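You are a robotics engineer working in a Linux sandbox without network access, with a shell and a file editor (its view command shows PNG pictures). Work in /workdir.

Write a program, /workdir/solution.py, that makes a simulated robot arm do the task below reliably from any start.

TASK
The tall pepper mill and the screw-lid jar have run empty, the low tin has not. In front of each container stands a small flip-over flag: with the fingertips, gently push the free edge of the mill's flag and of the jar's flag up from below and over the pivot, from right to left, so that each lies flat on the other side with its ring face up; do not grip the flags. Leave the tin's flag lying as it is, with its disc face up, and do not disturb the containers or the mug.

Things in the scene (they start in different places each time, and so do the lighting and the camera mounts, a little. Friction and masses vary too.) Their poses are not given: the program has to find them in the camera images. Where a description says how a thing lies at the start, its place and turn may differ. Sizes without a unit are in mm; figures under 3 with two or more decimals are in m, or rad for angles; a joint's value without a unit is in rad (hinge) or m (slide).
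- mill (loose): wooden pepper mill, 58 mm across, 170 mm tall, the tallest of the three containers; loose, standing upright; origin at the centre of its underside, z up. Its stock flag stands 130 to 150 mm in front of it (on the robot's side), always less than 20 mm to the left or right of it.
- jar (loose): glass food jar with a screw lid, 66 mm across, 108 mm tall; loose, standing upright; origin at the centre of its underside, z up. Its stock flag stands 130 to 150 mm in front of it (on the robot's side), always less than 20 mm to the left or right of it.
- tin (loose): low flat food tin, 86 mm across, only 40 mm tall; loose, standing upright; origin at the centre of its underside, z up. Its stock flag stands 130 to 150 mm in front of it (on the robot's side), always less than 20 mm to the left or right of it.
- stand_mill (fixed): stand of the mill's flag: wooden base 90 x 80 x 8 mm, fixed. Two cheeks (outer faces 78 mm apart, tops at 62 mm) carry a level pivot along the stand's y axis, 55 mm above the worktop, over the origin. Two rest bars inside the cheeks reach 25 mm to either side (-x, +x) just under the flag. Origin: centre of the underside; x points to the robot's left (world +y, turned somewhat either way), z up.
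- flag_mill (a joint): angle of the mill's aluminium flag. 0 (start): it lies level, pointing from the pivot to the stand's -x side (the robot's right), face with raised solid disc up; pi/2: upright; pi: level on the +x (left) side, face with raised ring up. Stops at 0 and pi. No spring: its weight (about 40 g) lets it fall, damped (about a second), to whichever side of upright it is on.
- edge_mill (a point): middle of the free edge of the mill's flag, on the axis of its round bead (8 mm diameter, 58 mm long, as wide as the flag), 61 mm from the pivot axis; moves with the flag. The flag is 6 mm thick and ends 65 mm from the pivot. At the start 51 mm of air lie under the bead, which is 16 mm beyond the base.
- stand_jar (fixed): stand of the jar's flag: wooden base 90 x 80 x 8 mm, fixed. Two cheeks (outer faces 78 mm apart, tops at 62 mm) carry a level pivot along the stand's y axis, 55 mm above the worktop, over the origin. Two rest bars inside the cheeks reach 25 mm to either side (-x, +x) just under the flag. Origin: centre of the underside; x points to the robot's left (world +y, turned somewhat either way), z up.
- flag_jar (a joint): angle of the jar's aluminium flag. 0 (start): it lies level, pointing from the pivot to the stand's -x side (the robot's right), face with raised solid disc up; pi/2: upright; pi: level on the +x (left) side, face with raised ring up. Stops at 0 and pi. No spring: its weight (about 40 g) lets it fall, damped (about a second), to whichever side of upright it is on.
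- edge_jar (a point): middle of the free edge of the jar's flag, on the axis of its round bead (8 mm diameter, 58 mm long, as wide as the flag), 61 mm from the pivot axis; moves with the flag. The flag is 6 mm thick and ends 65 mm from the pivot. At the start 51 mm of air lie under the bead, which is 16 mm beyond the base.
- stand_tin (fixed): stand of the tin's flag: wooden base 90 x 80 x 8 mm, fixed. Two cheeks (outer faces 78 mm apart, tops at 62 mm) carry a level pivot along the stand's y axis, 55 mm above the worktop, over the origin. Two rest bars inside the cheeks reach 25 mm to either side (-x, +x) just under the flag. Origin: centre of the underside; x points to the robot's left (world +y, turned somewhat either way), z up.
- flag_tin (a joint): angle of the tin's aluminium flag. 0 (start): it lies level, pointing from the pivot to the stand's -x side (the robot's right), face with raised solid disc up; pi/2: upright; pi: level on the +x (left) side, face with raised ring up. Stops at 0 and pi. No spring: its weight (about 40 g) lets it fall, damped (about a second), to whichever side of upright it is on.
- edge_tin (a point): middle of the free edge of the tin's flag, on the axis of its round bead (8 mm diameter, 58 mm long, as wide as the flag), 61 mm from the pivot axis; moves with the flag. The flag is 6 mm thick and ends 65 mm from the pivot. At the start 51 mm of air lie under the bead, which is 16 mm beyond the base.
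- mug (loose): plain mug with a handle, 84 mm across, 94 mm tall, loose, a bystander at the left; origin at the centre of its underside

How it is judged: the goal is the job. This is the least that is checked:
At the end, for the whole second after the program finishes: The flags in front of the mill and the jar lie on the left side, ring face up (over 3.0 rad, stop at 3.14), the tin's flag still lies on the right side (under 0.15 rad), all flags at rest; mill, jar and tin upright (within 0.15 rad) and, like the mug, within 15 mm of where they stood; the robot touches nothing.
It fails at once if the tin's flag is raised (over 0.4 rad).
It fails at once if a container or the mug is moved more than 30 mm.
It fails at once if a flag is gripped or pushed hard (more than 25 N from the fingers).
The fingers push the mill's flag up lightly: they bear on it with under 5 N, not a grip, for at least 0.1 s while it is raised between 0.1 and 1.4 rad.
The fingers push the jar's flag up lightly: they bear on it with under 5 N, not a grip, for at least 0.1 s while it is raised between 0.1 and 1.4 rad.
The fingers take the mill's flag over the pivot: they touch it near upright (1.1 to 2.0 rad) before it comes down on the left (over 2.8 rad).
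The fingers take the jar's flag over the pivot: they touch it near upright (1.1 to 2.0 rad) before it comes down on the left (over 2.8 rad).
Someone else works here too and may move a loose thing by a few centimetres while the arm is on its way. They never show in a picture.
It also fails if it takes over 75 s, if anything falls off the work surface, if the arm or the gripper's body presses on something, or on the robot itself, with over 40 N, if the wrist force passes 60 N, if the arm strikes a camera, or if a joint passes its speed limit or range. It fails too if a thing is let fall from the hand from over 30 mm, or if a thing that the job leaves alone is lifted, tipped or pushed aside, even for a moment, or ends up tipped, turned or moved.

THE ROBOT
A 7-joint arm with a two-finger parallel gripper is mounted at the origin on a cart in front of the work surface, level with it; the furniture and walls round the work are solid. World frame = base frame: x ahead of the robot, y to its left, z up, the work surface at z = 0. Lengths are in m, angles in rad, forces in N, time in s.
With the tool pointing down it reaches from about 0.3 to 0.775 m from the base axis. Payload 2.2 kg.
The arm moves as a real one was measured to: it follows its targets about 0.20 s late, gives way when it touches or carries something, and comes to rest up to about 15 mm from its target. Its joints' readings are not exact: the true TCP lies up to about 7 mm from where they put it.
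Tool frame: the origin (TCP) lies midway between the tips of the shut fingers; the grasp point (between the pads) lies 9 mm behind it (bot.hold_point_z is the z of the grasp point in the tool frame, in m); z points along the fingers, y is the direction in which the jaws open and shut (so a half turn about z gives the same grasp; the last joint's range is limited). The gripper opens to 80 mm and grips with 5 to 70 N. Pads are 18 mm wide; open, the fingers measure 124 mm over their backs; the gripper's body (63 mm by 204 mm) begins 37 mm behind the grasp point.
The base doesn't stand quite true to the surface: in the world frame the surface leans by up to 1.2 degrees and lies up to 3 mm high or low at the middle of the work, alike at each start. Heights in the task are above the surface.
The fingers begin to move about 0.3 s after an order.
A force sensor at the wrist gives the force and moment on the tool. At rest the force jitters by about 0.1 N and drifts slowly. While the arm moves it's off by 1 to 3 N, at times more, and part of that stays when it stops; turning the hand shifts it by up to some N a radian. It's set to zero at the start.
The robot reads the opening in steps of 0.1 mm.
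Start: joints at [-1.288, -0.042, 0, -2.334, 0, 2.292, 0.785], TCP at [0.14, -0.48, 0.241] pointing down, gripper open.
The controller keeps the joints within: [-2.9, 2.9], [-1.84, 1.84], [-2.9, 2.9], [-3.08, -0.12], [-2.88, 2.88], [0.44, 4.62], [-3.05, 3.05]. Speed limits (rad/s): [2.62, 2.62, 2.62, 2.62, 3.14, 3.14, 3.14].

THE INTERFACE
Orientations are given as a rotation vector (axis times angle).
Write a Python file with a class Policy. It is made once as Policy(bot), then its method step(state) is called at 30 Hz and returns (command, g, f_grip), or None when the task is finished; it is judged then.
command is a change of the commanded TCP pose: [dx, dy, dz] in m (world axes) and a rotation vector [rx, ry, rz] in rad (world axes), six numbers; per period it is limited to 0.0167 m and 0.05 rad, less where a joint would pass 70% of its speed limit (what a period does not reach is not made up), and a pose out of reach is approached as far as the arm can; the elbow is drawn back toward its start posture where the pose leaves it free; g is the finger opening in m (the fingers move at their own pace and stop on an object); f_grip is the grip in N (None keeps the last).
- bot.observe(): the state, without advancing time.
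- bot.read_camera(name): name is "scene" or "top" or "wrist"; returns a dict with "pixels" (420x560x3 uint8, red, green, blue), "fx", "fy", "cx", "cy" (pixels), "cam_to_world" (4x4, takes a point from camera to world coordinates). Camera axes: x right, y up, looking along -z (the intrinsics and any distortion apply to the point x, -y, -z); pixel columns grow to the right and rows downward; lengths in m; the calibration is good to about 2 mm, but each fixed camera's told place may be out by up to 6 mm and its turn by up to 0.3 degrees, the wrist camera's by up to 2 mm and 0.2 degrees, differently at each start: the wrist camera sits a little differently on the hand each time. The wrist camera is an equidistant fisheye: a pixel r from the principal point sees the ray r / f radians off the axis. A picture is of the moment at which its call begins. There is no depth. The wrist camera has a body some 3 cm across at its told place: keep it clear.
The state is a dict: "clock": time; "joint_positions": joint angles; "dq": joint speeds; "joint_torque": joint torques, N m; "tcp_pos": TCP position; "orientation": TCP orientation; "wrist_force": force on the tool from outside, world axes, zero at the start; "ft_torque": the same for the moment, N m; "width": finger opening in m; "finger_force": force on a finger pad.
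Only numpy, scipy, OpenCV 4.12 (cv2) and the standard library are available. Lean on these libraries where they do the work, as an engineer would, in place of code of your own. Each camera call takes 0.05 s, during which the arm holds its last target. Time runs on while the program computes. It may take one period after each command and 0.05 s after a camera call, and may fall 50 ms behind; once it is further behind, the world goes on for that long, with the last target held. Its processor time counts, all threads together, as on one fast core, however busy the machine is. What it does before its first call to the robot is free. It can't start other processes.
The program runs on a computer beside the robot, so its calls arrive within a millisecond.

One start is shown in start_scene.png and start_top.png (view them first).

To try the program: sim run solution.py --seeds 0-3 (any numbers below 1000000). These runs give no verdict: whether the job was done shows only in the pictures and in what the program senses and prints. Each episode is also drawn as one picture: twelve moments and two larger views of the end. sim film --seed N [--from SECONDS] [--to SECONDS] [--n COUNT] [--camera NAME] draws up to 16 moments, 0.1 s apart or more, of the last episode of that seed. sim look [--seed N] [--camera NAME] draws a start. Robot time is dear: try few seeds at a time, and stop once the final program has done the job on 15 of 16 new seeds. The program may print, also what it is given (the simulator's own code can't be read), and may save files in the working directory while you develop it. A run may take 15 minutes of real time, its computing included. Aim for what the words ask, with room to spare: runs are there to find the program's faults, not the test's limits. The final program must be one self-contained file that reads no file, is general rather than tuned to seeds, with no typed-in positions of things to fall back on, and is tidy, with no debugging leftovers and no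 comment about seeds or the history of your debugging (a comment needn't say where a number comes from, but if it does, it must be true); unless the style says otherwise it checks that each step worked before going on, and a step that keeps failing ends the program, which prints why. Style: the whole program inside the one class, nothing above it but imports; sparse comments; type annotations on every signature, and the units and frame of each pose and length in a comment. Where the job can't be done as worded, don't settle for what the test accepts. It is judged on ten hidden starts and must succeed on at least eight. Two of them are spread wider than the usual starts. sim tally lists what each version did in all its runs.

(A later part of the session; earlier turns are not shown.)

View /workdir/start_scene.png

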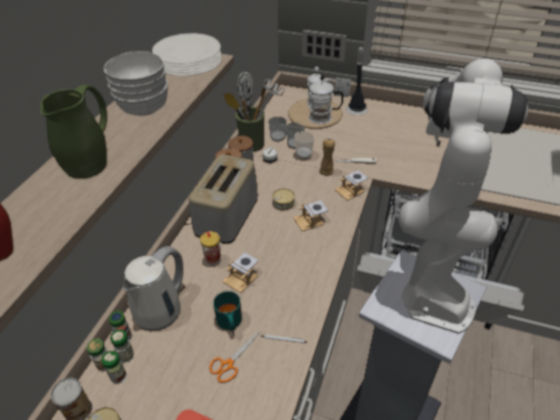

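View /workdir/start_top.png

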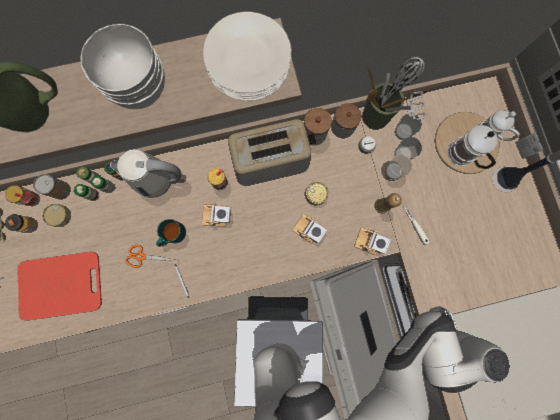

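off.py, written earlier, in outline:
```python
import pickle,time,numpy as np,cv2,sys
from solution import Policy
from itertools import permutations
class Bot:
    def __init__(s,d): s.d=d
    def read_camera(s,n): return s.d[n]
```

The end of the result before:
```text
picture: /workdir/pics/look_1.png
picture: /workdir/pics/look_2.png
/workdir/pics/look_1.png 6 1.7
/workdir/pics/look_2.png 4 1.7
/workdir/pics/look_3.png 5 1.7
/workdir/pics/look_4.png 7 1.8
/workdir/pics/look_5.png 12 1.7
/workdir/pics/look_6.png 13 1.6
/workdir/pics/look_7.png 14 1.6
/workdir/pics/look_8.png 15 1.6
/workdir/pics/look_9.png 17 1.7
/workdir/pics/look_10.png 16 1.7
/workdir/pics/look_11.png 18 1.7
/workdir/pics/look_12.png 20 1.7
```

```bash
cd /workdir; sim run dev.py --seeds 14,5,17,18 2>&1 | cut -c1-330
```

```text
seed 14: ran (55.46 s, 5.16 s of it while the program computed)
  peaks (forces smoothed over 0.04 s; joint_speed as a share of its limit): {'wrist_N': 1.42, 'joint_speed': 0.34}
  printed:
    {'jar': (array([0.477, 0.063, 0.   , 1.536]), array([0.617, 0.043])), 'mill': (array([0.55 , 0.21 , 0.   , 1.745]), array([0.684, 0.22 ])), 'tin': (array([ 0.475, -0.338,  0.   ,  1.955]), array([ 0.603, -0.318]))}
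        move 0.0-9.0 True err max 5.7 end 2.7 rot 0.018 dF 4.2 ff 0.00
    9.0 look mill True [  9. -11.   7.  -2.] {'j': array([0., 0.]), 'm': array([0., 0.]), 't': array([0., 0.])}
      plan [28. 36. 28. 44.] [0.012 0.08 ] [0.007 0.004 0.244 0.19 ]
        move 9.0-16.1 True err max 11.5 end 1.5 rot 0.024 dF 2.4 ff 0.00
    16.1 look mill True [-5.  3. -3.  5.] {'j': array([0., 0.]), 'm': array([0., 0.]), 't': array([0., 0.])}
        move 16.1-19.4 True err max 2.3 end 0.7 rot 0.010 dF 1.5 ff 0.00
        move 19.5-21.7 True err max 0.9 end 0.6 rot 0.001 dF 1.2 ff 0.00
        move 21.7-26.7 True err max 8.7 end 1.6 rot 0.018 dF 1.8 ff 0.32
        move 26.7-31.1 True err max 11.9 end 1.3 rot 0.026 dF 2.8 ff 0.00
    31.1 flipped True
        move 31.1-33.7 True err max 14.5 end 1.6 rot 0.033 dF 4.2 ff 0.00
    33.7 look jar True [  2.  -3.   4. -12.] {'j': array([0., 0.]), 'm': array([0., 0.]), 't': array([0., 0.])}
      plan [48. 33. 15.  2.] [0.004 0.   ] [0.019 0.038 0.384 0.283]
        move 33.7-39.7 True err max 8.0 end 3.2 rot 0.028 dF 2.6 ff 0.00
    39.8 look jar True [-9.  2. -6.  8.] {'j': array([-2., -2.]), 'm': array([ 0., -0.]), 't': array([ 0., -0.])}
        move 39.8-43.5 True err max 9.9 end 1.6 rot 0.021 dF 2.0 ff 0.00
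        move 43.6-45.7 True err max 3.2 end 1.5 rot 0.019 dF 1.8 ff 0.00
        move 45.7-51.0 True err max 9.5 end 1.5 rot 0.025 dF 2.2 ff 0.24
        move 51.0-54.1 True err max 10.2 end 1.5 rot 0.021 dF 3.1 ff 0.00
    54.1 flipped True
    Both flags lie on the left side.
seed 5: ran (46.53 s, 2.69 s of it while the program computed)
  peaks (forces smoothed over 0.04 s; joint_speed as a share of its limit): {'wrist_N': 1.15, 'joint_speed': 0.33}
  printed:
    {'jar': (array([ 0.434, -0.153,  0.   ,  1.676]), array([ 0.566, -0.145])), 'tin': (array([0.506, 0.294, 0.   , 1.396]), array([0.64 , 0.302])), 'mill': (array([ 0.527, -0.355,  0.   ,  2.025]), array([ 0.663, -0.335]))}
        move 0.0-5.6 True err max 4.0 end 0.2 rot 0.010 dF 7.7 ff 0.00
    5.7 look jar True [ 3. -6.  6. 11.] {'j': array([-2.,  2.]), 't': array([-0.,  0.]), 'm': array([-0.,  0.])}
      plan [48. 17. 14.  3.] [0.003 0.   ] [0.019 0.044 0.395 0.184]
        move 5.7-10.7 True err max 7.8 end 1.5 rot 0.028 dF 6.8 ff 0.00
    10.7 look jar True [-6.  3. -5. -4.] {'j': array([ 0., -4.]), 't': array([ 0., -0.]), 'm': array([0., 0.])}
        move 10.7-12.9 True err max 3.7 end 0.2 rot 0.023 dF 1.5 ff 0.00
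        move 12.9-15.0 True err max 5.0 end 1.5 rot 0.011 dF 1.2 ff 0.00
        move 15.0-19.1 True err max 3.2 end 1.0 rot 0.017 dF 3.9 ff 0.39
        move 19.1-21.7 True err max 7.9 end 1.6 rot 0.028 dF 4.7 ff 0.00
    21.8 flipped True
        move 21.8-24.6 True err max 9.0 end 1.8 rot 0.022 dF 2.9 ff 0.00
    24.6 look mill True [ 4. -6.  5.  6.] {'j': array([0., 0.]), 't': array([0., 0.]), 'm': array([0., 2.])}
      plan [32.  6. 27. 33.] [0.009 0.08 ] [0.015 0.062 0.535 0.044]
        move 24.6-30.5 True err max 10.7 end 1.5 rot 0.032 dF 7.5 ff 0.00
    30.5 look mill True [-2.  4. -5. -5.] {'j': array([0., 0.]), 't': array([0., 0.]), 'm': array([-2., -2.])}
        move 30.5-32.7 True err max 4.4 end 0.7 rot 0.012 dF 1.8 ff 0.00
        move 32.7-34.4 True err max 7.2 end 1.5 rot 0.004 dF 1.7 ff 0.00
        move 34.4-40.0 True err max 3.6 end 1.6 rot 0.012 dF 3.9 ff 0.35
        move 40.0-45.1 True err max 11.7 end 2.4 rot 0.025 dF 5.9 ff 0.00
    45.2 flipped True
    Both flags lie on the left side.
seed 17: ran (51.32 s, 5.45 s of it while the program computed)
  peaks (forces smoothed over 0.04 s; joint_speed as a share of its limit): {'wrist_N': 2.49, 'joint_speed': 0.31}
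  printed:
    {'tin': (array([ 0.43 , -0.244,  0.   ,  1.326]), array([ 0.551, -0.311])), 'mill': (array([ 0.441, -0.089,  0.   ,  1.257]), array([ 0.581, -0.081])), 'jar': (array([0.496, 0.181, 0.   , 1.92 ]), array([0.631, 0.23 ]))}
        move 0.0-7.4 True err max 5.1 end 1.6 rot 0.012 dF 7.1 ff 0.00
    7.5 look jar True [11. -5.  8. 33.] {'t': array([ 0., -0.]), 'm': array([0., 0.]), 'j': array([-2.,  2.])}
      plan [31.  5.  0.  0.] [0.01 0.  ] [0.019 0.03  0.425 0.212]
        move 7.5-13.3 True err max 5.0 end 1.7 rot 0.028 dF 2.7 ff 0.00
    13.3 look jar True [-5. -2. -5.  0.] {'t': array([0., 0.]), 'm': array([0., 0.]), 'j': array([-2., -2.])}
        move 13.3-15.4 True err max 7.1 end 0.7 rot 0.011 dF 1.5 ff 0.00
        move 15.5-18.6 True err max 3.3 end 1.6 rot 0.009 dF 1.0 ff 0.00
        move 18.6-22.9 True err max 3.9 end 0.7 rot 0.013 dF 3.8 ff 1.03
        move 22.9-25.4 True err max 5.3 end 1.6 rot 0.018 dF 3.2 ff 0.00
    25.4 flipped True
        move 25.4-28.8 True err max 11.4 end 1.7 rot 0.024 dF 3.4 ff 0.00
    28.8 look mill True [  3.  -1.   6. -15.] {'t': array([ 2., -4.]), 'm': array([-2.,  2.]), 'j': array([0., 0.])}
      plan [ 32.  34.   3. -16.] [0.011 0.   ] [0.013 0.035 0.509 0.315]
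        move 28.8-35.2 True err max 9.2 end 2.4 rot 0.029 dF 3.6 ff 0.00
    35.2 look mill True [-7.  3. -5.  9.] {'t': array([-0.,  0.]), 'm': array([0., 0.]), 'j': array([0., 0.])}
        move 35.2-39.0 True err max 8.1 end 1.6 rot 0.015 dF 2.0 ff 0.00
        move 39.0-40.7 True err max 4.4 end 1.7 rot 0.023 dF 1.8 ff 0.00
        move 40.8-46.8 True err max 10.3 end 1.7 rot 0.022 dF 2.6 ff 0.51
        move 46.9-49.9 True err max 10.6 end 0.5 rot 0.024 dF 3.0 ff 0.00
    50.0 flipped True
    Both flags lie on the left side.
seed 18: ran (51.19 s, 4.16 s of it while the program computed)
  peaks (forces smoothed over 0.04 s; joint_speed as a share of its limit): {'wrist_N': 1.12, 'joint_speed': 0.43}
  printed:
    {'tin': (array([ 0.568, -0.153,  0.   ,  1.501]), array([ 0.701, -0.178])), 'jar': (array([0.47 , 0.08 , 0.   , 1.745]), array([0.6  , 0.096])), 'mill': (array([0.562, 0.299, 0.   , 1.676]), array([0.701, 0.266]))}
        move 0.0-9.6 True err max 5.3 end 2.6 rot 0.020 dF 8.3 ff 0.00
    9.6 look mill True [  6.  -8.   8. -22.] {'t': array([0., 0.]), 'j': array([0., 0.]), 'm': array([ 2., -2.])}
      plan [ 27.  33.  10. -18.] [0.012 0.   ] [0.01  0.021 0.278 0.15 ]
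        move 9.6-13.5 True err max 12.4 end 1.0 rot 0.021 dF 4.1 ff 0.00
    13.6 look mill True [-6.  2. -4. 12.] {'t': array([0., 0.]), 'j': array([0., 0.]), 'm': array([0., 0.])}
        move 13.6-17.3 True err max 2.8 end 1.5 rot 0.015 dF 2.1 ff 0.00
        move 17.4-18.8 True err max 6.2 end 1.4 rot 0.011 dF 1.7 ff 0.00
        move 18.8-23.4 True err max 9.1 end 0.9 rot 0.019 dF 1.7 ff 0.27
        move 23.4-28.1 True err max 12.8 end 3.2 rot 0.027 dF 3.1 ff 0.00
    28.2 flipped True
        move 28.2-30.9 True err max 9.9 end 1.6 rot 0.027 dF 3.6 ff 0.00
    31.0 look jar True [  3.  -4.   5. -11.] {'t': array([-0.,  0.]), 'j': array([-2.,  2.]), 'm': array([-0.,  0.])}
      plan [49. 28. 16.  6.] [0.004 0.   ] [0.019 0.041 0.382 0.254]
        move 31.0-37.2 True err max 5.3 end 1.6 rot 0.030 dF 3.7 ff 0.00
    37.2 look jar True [-9.  0. -8. -1.] {'t': array([ 0., -0.]), 'j': array([ 0., -2.]), 'm': array([ 0., -0.])}
        move 37.2-41.1 True err max 7.0 end 1.6 rot 0.025 dF 2.0 ff 0.00
        move 41.1-42.6 True err max 2.5 end 0.2 rot 0.020 dF 1.3 ff 0.00
        move 42.6-46.8 True err max 6.9 end 0.8 rot 0.023 dF 2.5 ff 0.32
        move 46.8-49.8 True err max 8.8 end 1.7 rot 0.024 dF 2.7 ff 0.00
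    49.8 flipped True
    Both flags lie on the left side.
seed 5 drawn, picture: /workdir/pics/film_34_5.png
seed 14 drawn, picture: /workdir/pics/film_34_14.png
seed 17 drawn, picture: /workdir/pics/film_34_17.png
seed 18 drawn, picture: /workdir/pics/film_34_18.png
4 run
```

```bash
cd /workdir; cat > an.py <<'E'
import pickle,numpy as np,cv2,sys
from off import *
from scipy.ndimage import uniform_filter1d
import matplotlib;matplotlib.use('Agg');import matplotlib.pyplot as plt
ks=[int(a) for a in sys.argv[1:]]
fig,ax=plt.subplots(len(ks),2,figsize=(20,3.2*len(ks)));ims=[]
for a,k in zip(ax,ks):
    V,L,E=pickle.load(open(f'd/run{k}.pkl','rb'))
    a[0].plot(L[:,0],(L[:,1:4]-L[:,4:7])*1e3);a[0].plot(L[:,0],L[:,3]*50,'k');a[0].grid();a[1].plot(L[:,0],L[:,7:10]);a[1].plot(L[:,0],L[:,10]*5,'k');a[1].grid()
    b=Bot({c:v for t,c,v in V[:2]});p=Policy(b);p._survey();row=[]
    for t,c,v in V[2:]:
        e=[e for e in E if e[0]==t]
        if not e: continue
        b.d['wrist']=v;n=e[0][1];p._look(n);w=p._view('wrist');im=v['pixels'][...,::-1].copy();o=[]
        for kind,pl in p.containers.items():
            q,s=p._find_container(w,kind,pl,.05);o.append(f'{kind} d{np.linalg.norm(pl-p.stands[n][:3]):.2f} {s:.2f} {((q-pl)[:2]*1e3).round()}')
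        print(k,n,'%.1f'%t,' | '.join(o));row.append(cv2.resize(im,None,fx=.8,fy=.8))
    ims.append(np.hstack(row[:4]))
plt.tight_layout();plt.savefig('d/pl.png',dpi=80);cv2.imwrite('d/w.png',np.vstack(ims))
E
python3 an.py 1 2 3 4
```

View /workdir/pics/film_34_14.png

```text
Traceback (most recent call last):
  File "/workdir/an.py", line 4, in <module>
    import matplotlib;matplotlib.use('Agg');import matplotlib.pyplot as plt
    ^^^^^^^^^^^^^^^^^
ModuleNotFoundError: No module named 'matplotlib'
```

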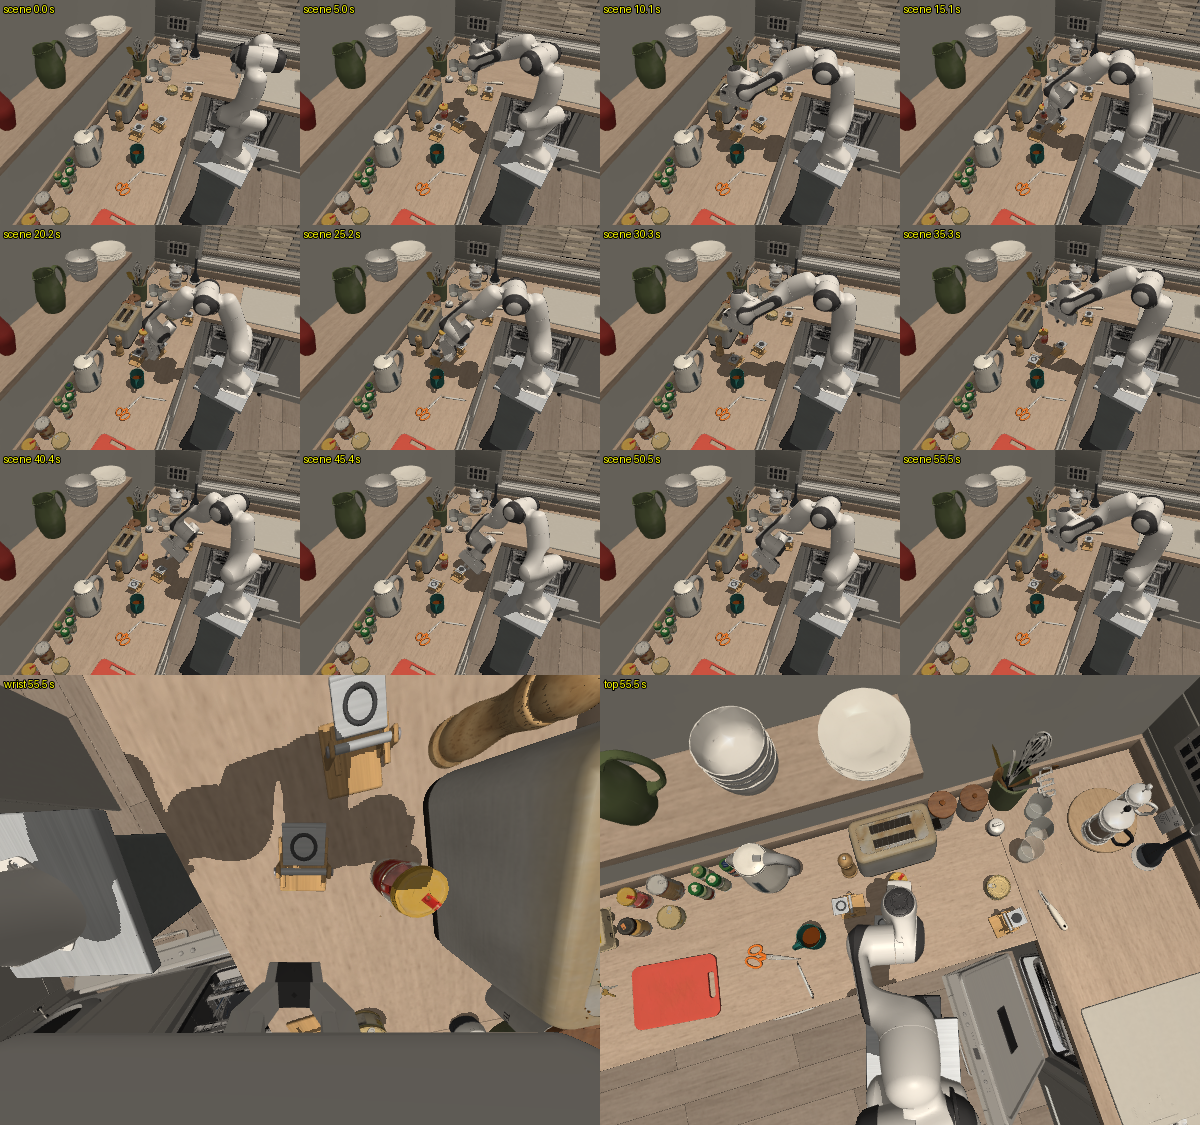

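```bash
cd /workdir; python3 - <<'E'
s=open('an.py').read()
s=s.replace("import matplotlib;matplotlib.use('Agg');import matplotlib.pyplot as plt",'''def plot(t,Y,lim):
    im=np.full((260,950,3),255,'u1')
    for g in range(-lim,lim+1,5): cv2.line(im,(0,int(130-g*130/lim)),(950,int(130-g*130/lim)),(200,)*3)
    for g in range(0,60,5): cv2.line(im,(g*16,0),(g*16,260),(220,)*3)
    for y,c in zip(Y.T,((0,0,255),(0,160,0),(255,0,0),(0,0,0))): cv2.polylines(im,[np.c_[t*16,130-y*130/lim].astype('i4')],False,c,1,16)
    return im''')
s=s.replace("fig,ax=plt.subplots(len(ks),2,figsize=(20,3.2*len(ks)));","ax=ks;pl_=[];")
i=s.index("    a[0].plot");j=s.index("\n",i)
s=s[:i]+"    pl_.append(np.hstack([plot(L[:,0],np.c_[(L[:,1:4]-L[:,4:7])*1e3,L[:,3]*50],15),plot(L[:,0],np.c_[L[:,7:10],L[:,10]*10],10)]))"+s[j:]
s=s.replace("plt.tight_layout();plt.savefig('d/pl.png',dpi=80)","cv2.imwrite('d/pl.png',np.vstack(pl_))")
open('an.py','w').write(s)
E
python3 an.py 1 2 3 4
```

View /workdir/d/pl.png

View /workdir/d/w.png

```text
1 jar 5.7 jar d0.13 0.89 [0. 0.] | tin d0.50 0.00 [-60. -60.] | mill d0.29 0.61 [2. 4.]
1 jar 10.7 jar d0.13 0.85 [0. 0.] | tin d0.50 0.00 [-56.  54.] | mill d0.29 0.00 [-8. 52.]
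1 mill 24.6 jar d0.21 0.30 [  2. -34.] | tin d0.67 0.00 [-60. -60.] | mill d0.14 0.82 [0. 0.]
1 mill 30.5 jar d0.21 0.21 [-12. -60.] | tin d0.67 0.00 [-60. -60.] | mill d0.14 0.82 [0. 0.]
2 jar 7.5 tin d0.50 0.00 [16. 14.] | mill d0.27 0.30 [-22.  60.] | jar d0.14 0.90 [0. 0.]
2 jar 13.3 tin d0.50 0.00 [-60. -60.] | mill d0.27 0.00 [ 8. 24.] | jar d0.14 0.83 [0. 0.]
2 mill 28.8 tin d0.25 0.82 [0. 0.] | mill d0.14 0.83 [0. 0.] | jar d0.37 0.00 [-60. -60.]
2 mill 35.2 tin d0.25 0.07 [ 2. 60.] | mill d0.14 0.72 [-6. -2.] | jar d0.37 0.00 [40. 26.]
3 mill 9.0 jar d0.18 0.27 [ 8. 28.] | mill d0.13 0.83 [0. 0.] | tin d0.53 0.00 [-44.  30.]
3 mill 16.1 jar d0.18 0.56 [-2. 24.] | mill d0.13 0.64 [-10.  -8.] | tin d0.53 0.00 [-60. -60.]
3 jar 33.7 jar d0.14 0.90 [0. 0.] | mill d0.26 0.53 [-12. -12.] | tin d0.40 0.41 [-6. 40.]
3 jar 39.8 jar d0.14 0.87 [0. 0.] | mill d0.26 0.41 [-22. -18.] | tin d0.40 0.00 [-60. -60.]
4 mill 9.6 tin d0.50 0.00 [-44. -14.] | jar d0.21 0.52 [-14. -38.] | mill d0.15 0.84 [0. 0.]
4 mill 13.6 tin d0.50 0.00 [-60. -60.] | jar d0.21 0.00 [ 32. -54.] | mill d0.15 0.70 [-2.  2.]
4 jar 31.0 tin d0.35 0.77 [ 8. -6.] | jar d0.13 0.88 [0. 0.] | mill d0.30 0.50 [-50. -20.]
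4 jar 37.2 tin d0.35 0.00 [-58.   8.] | jar d0.13 0.85 [0. 0.] | mill d0.30 0.50 [12. 26.]
```

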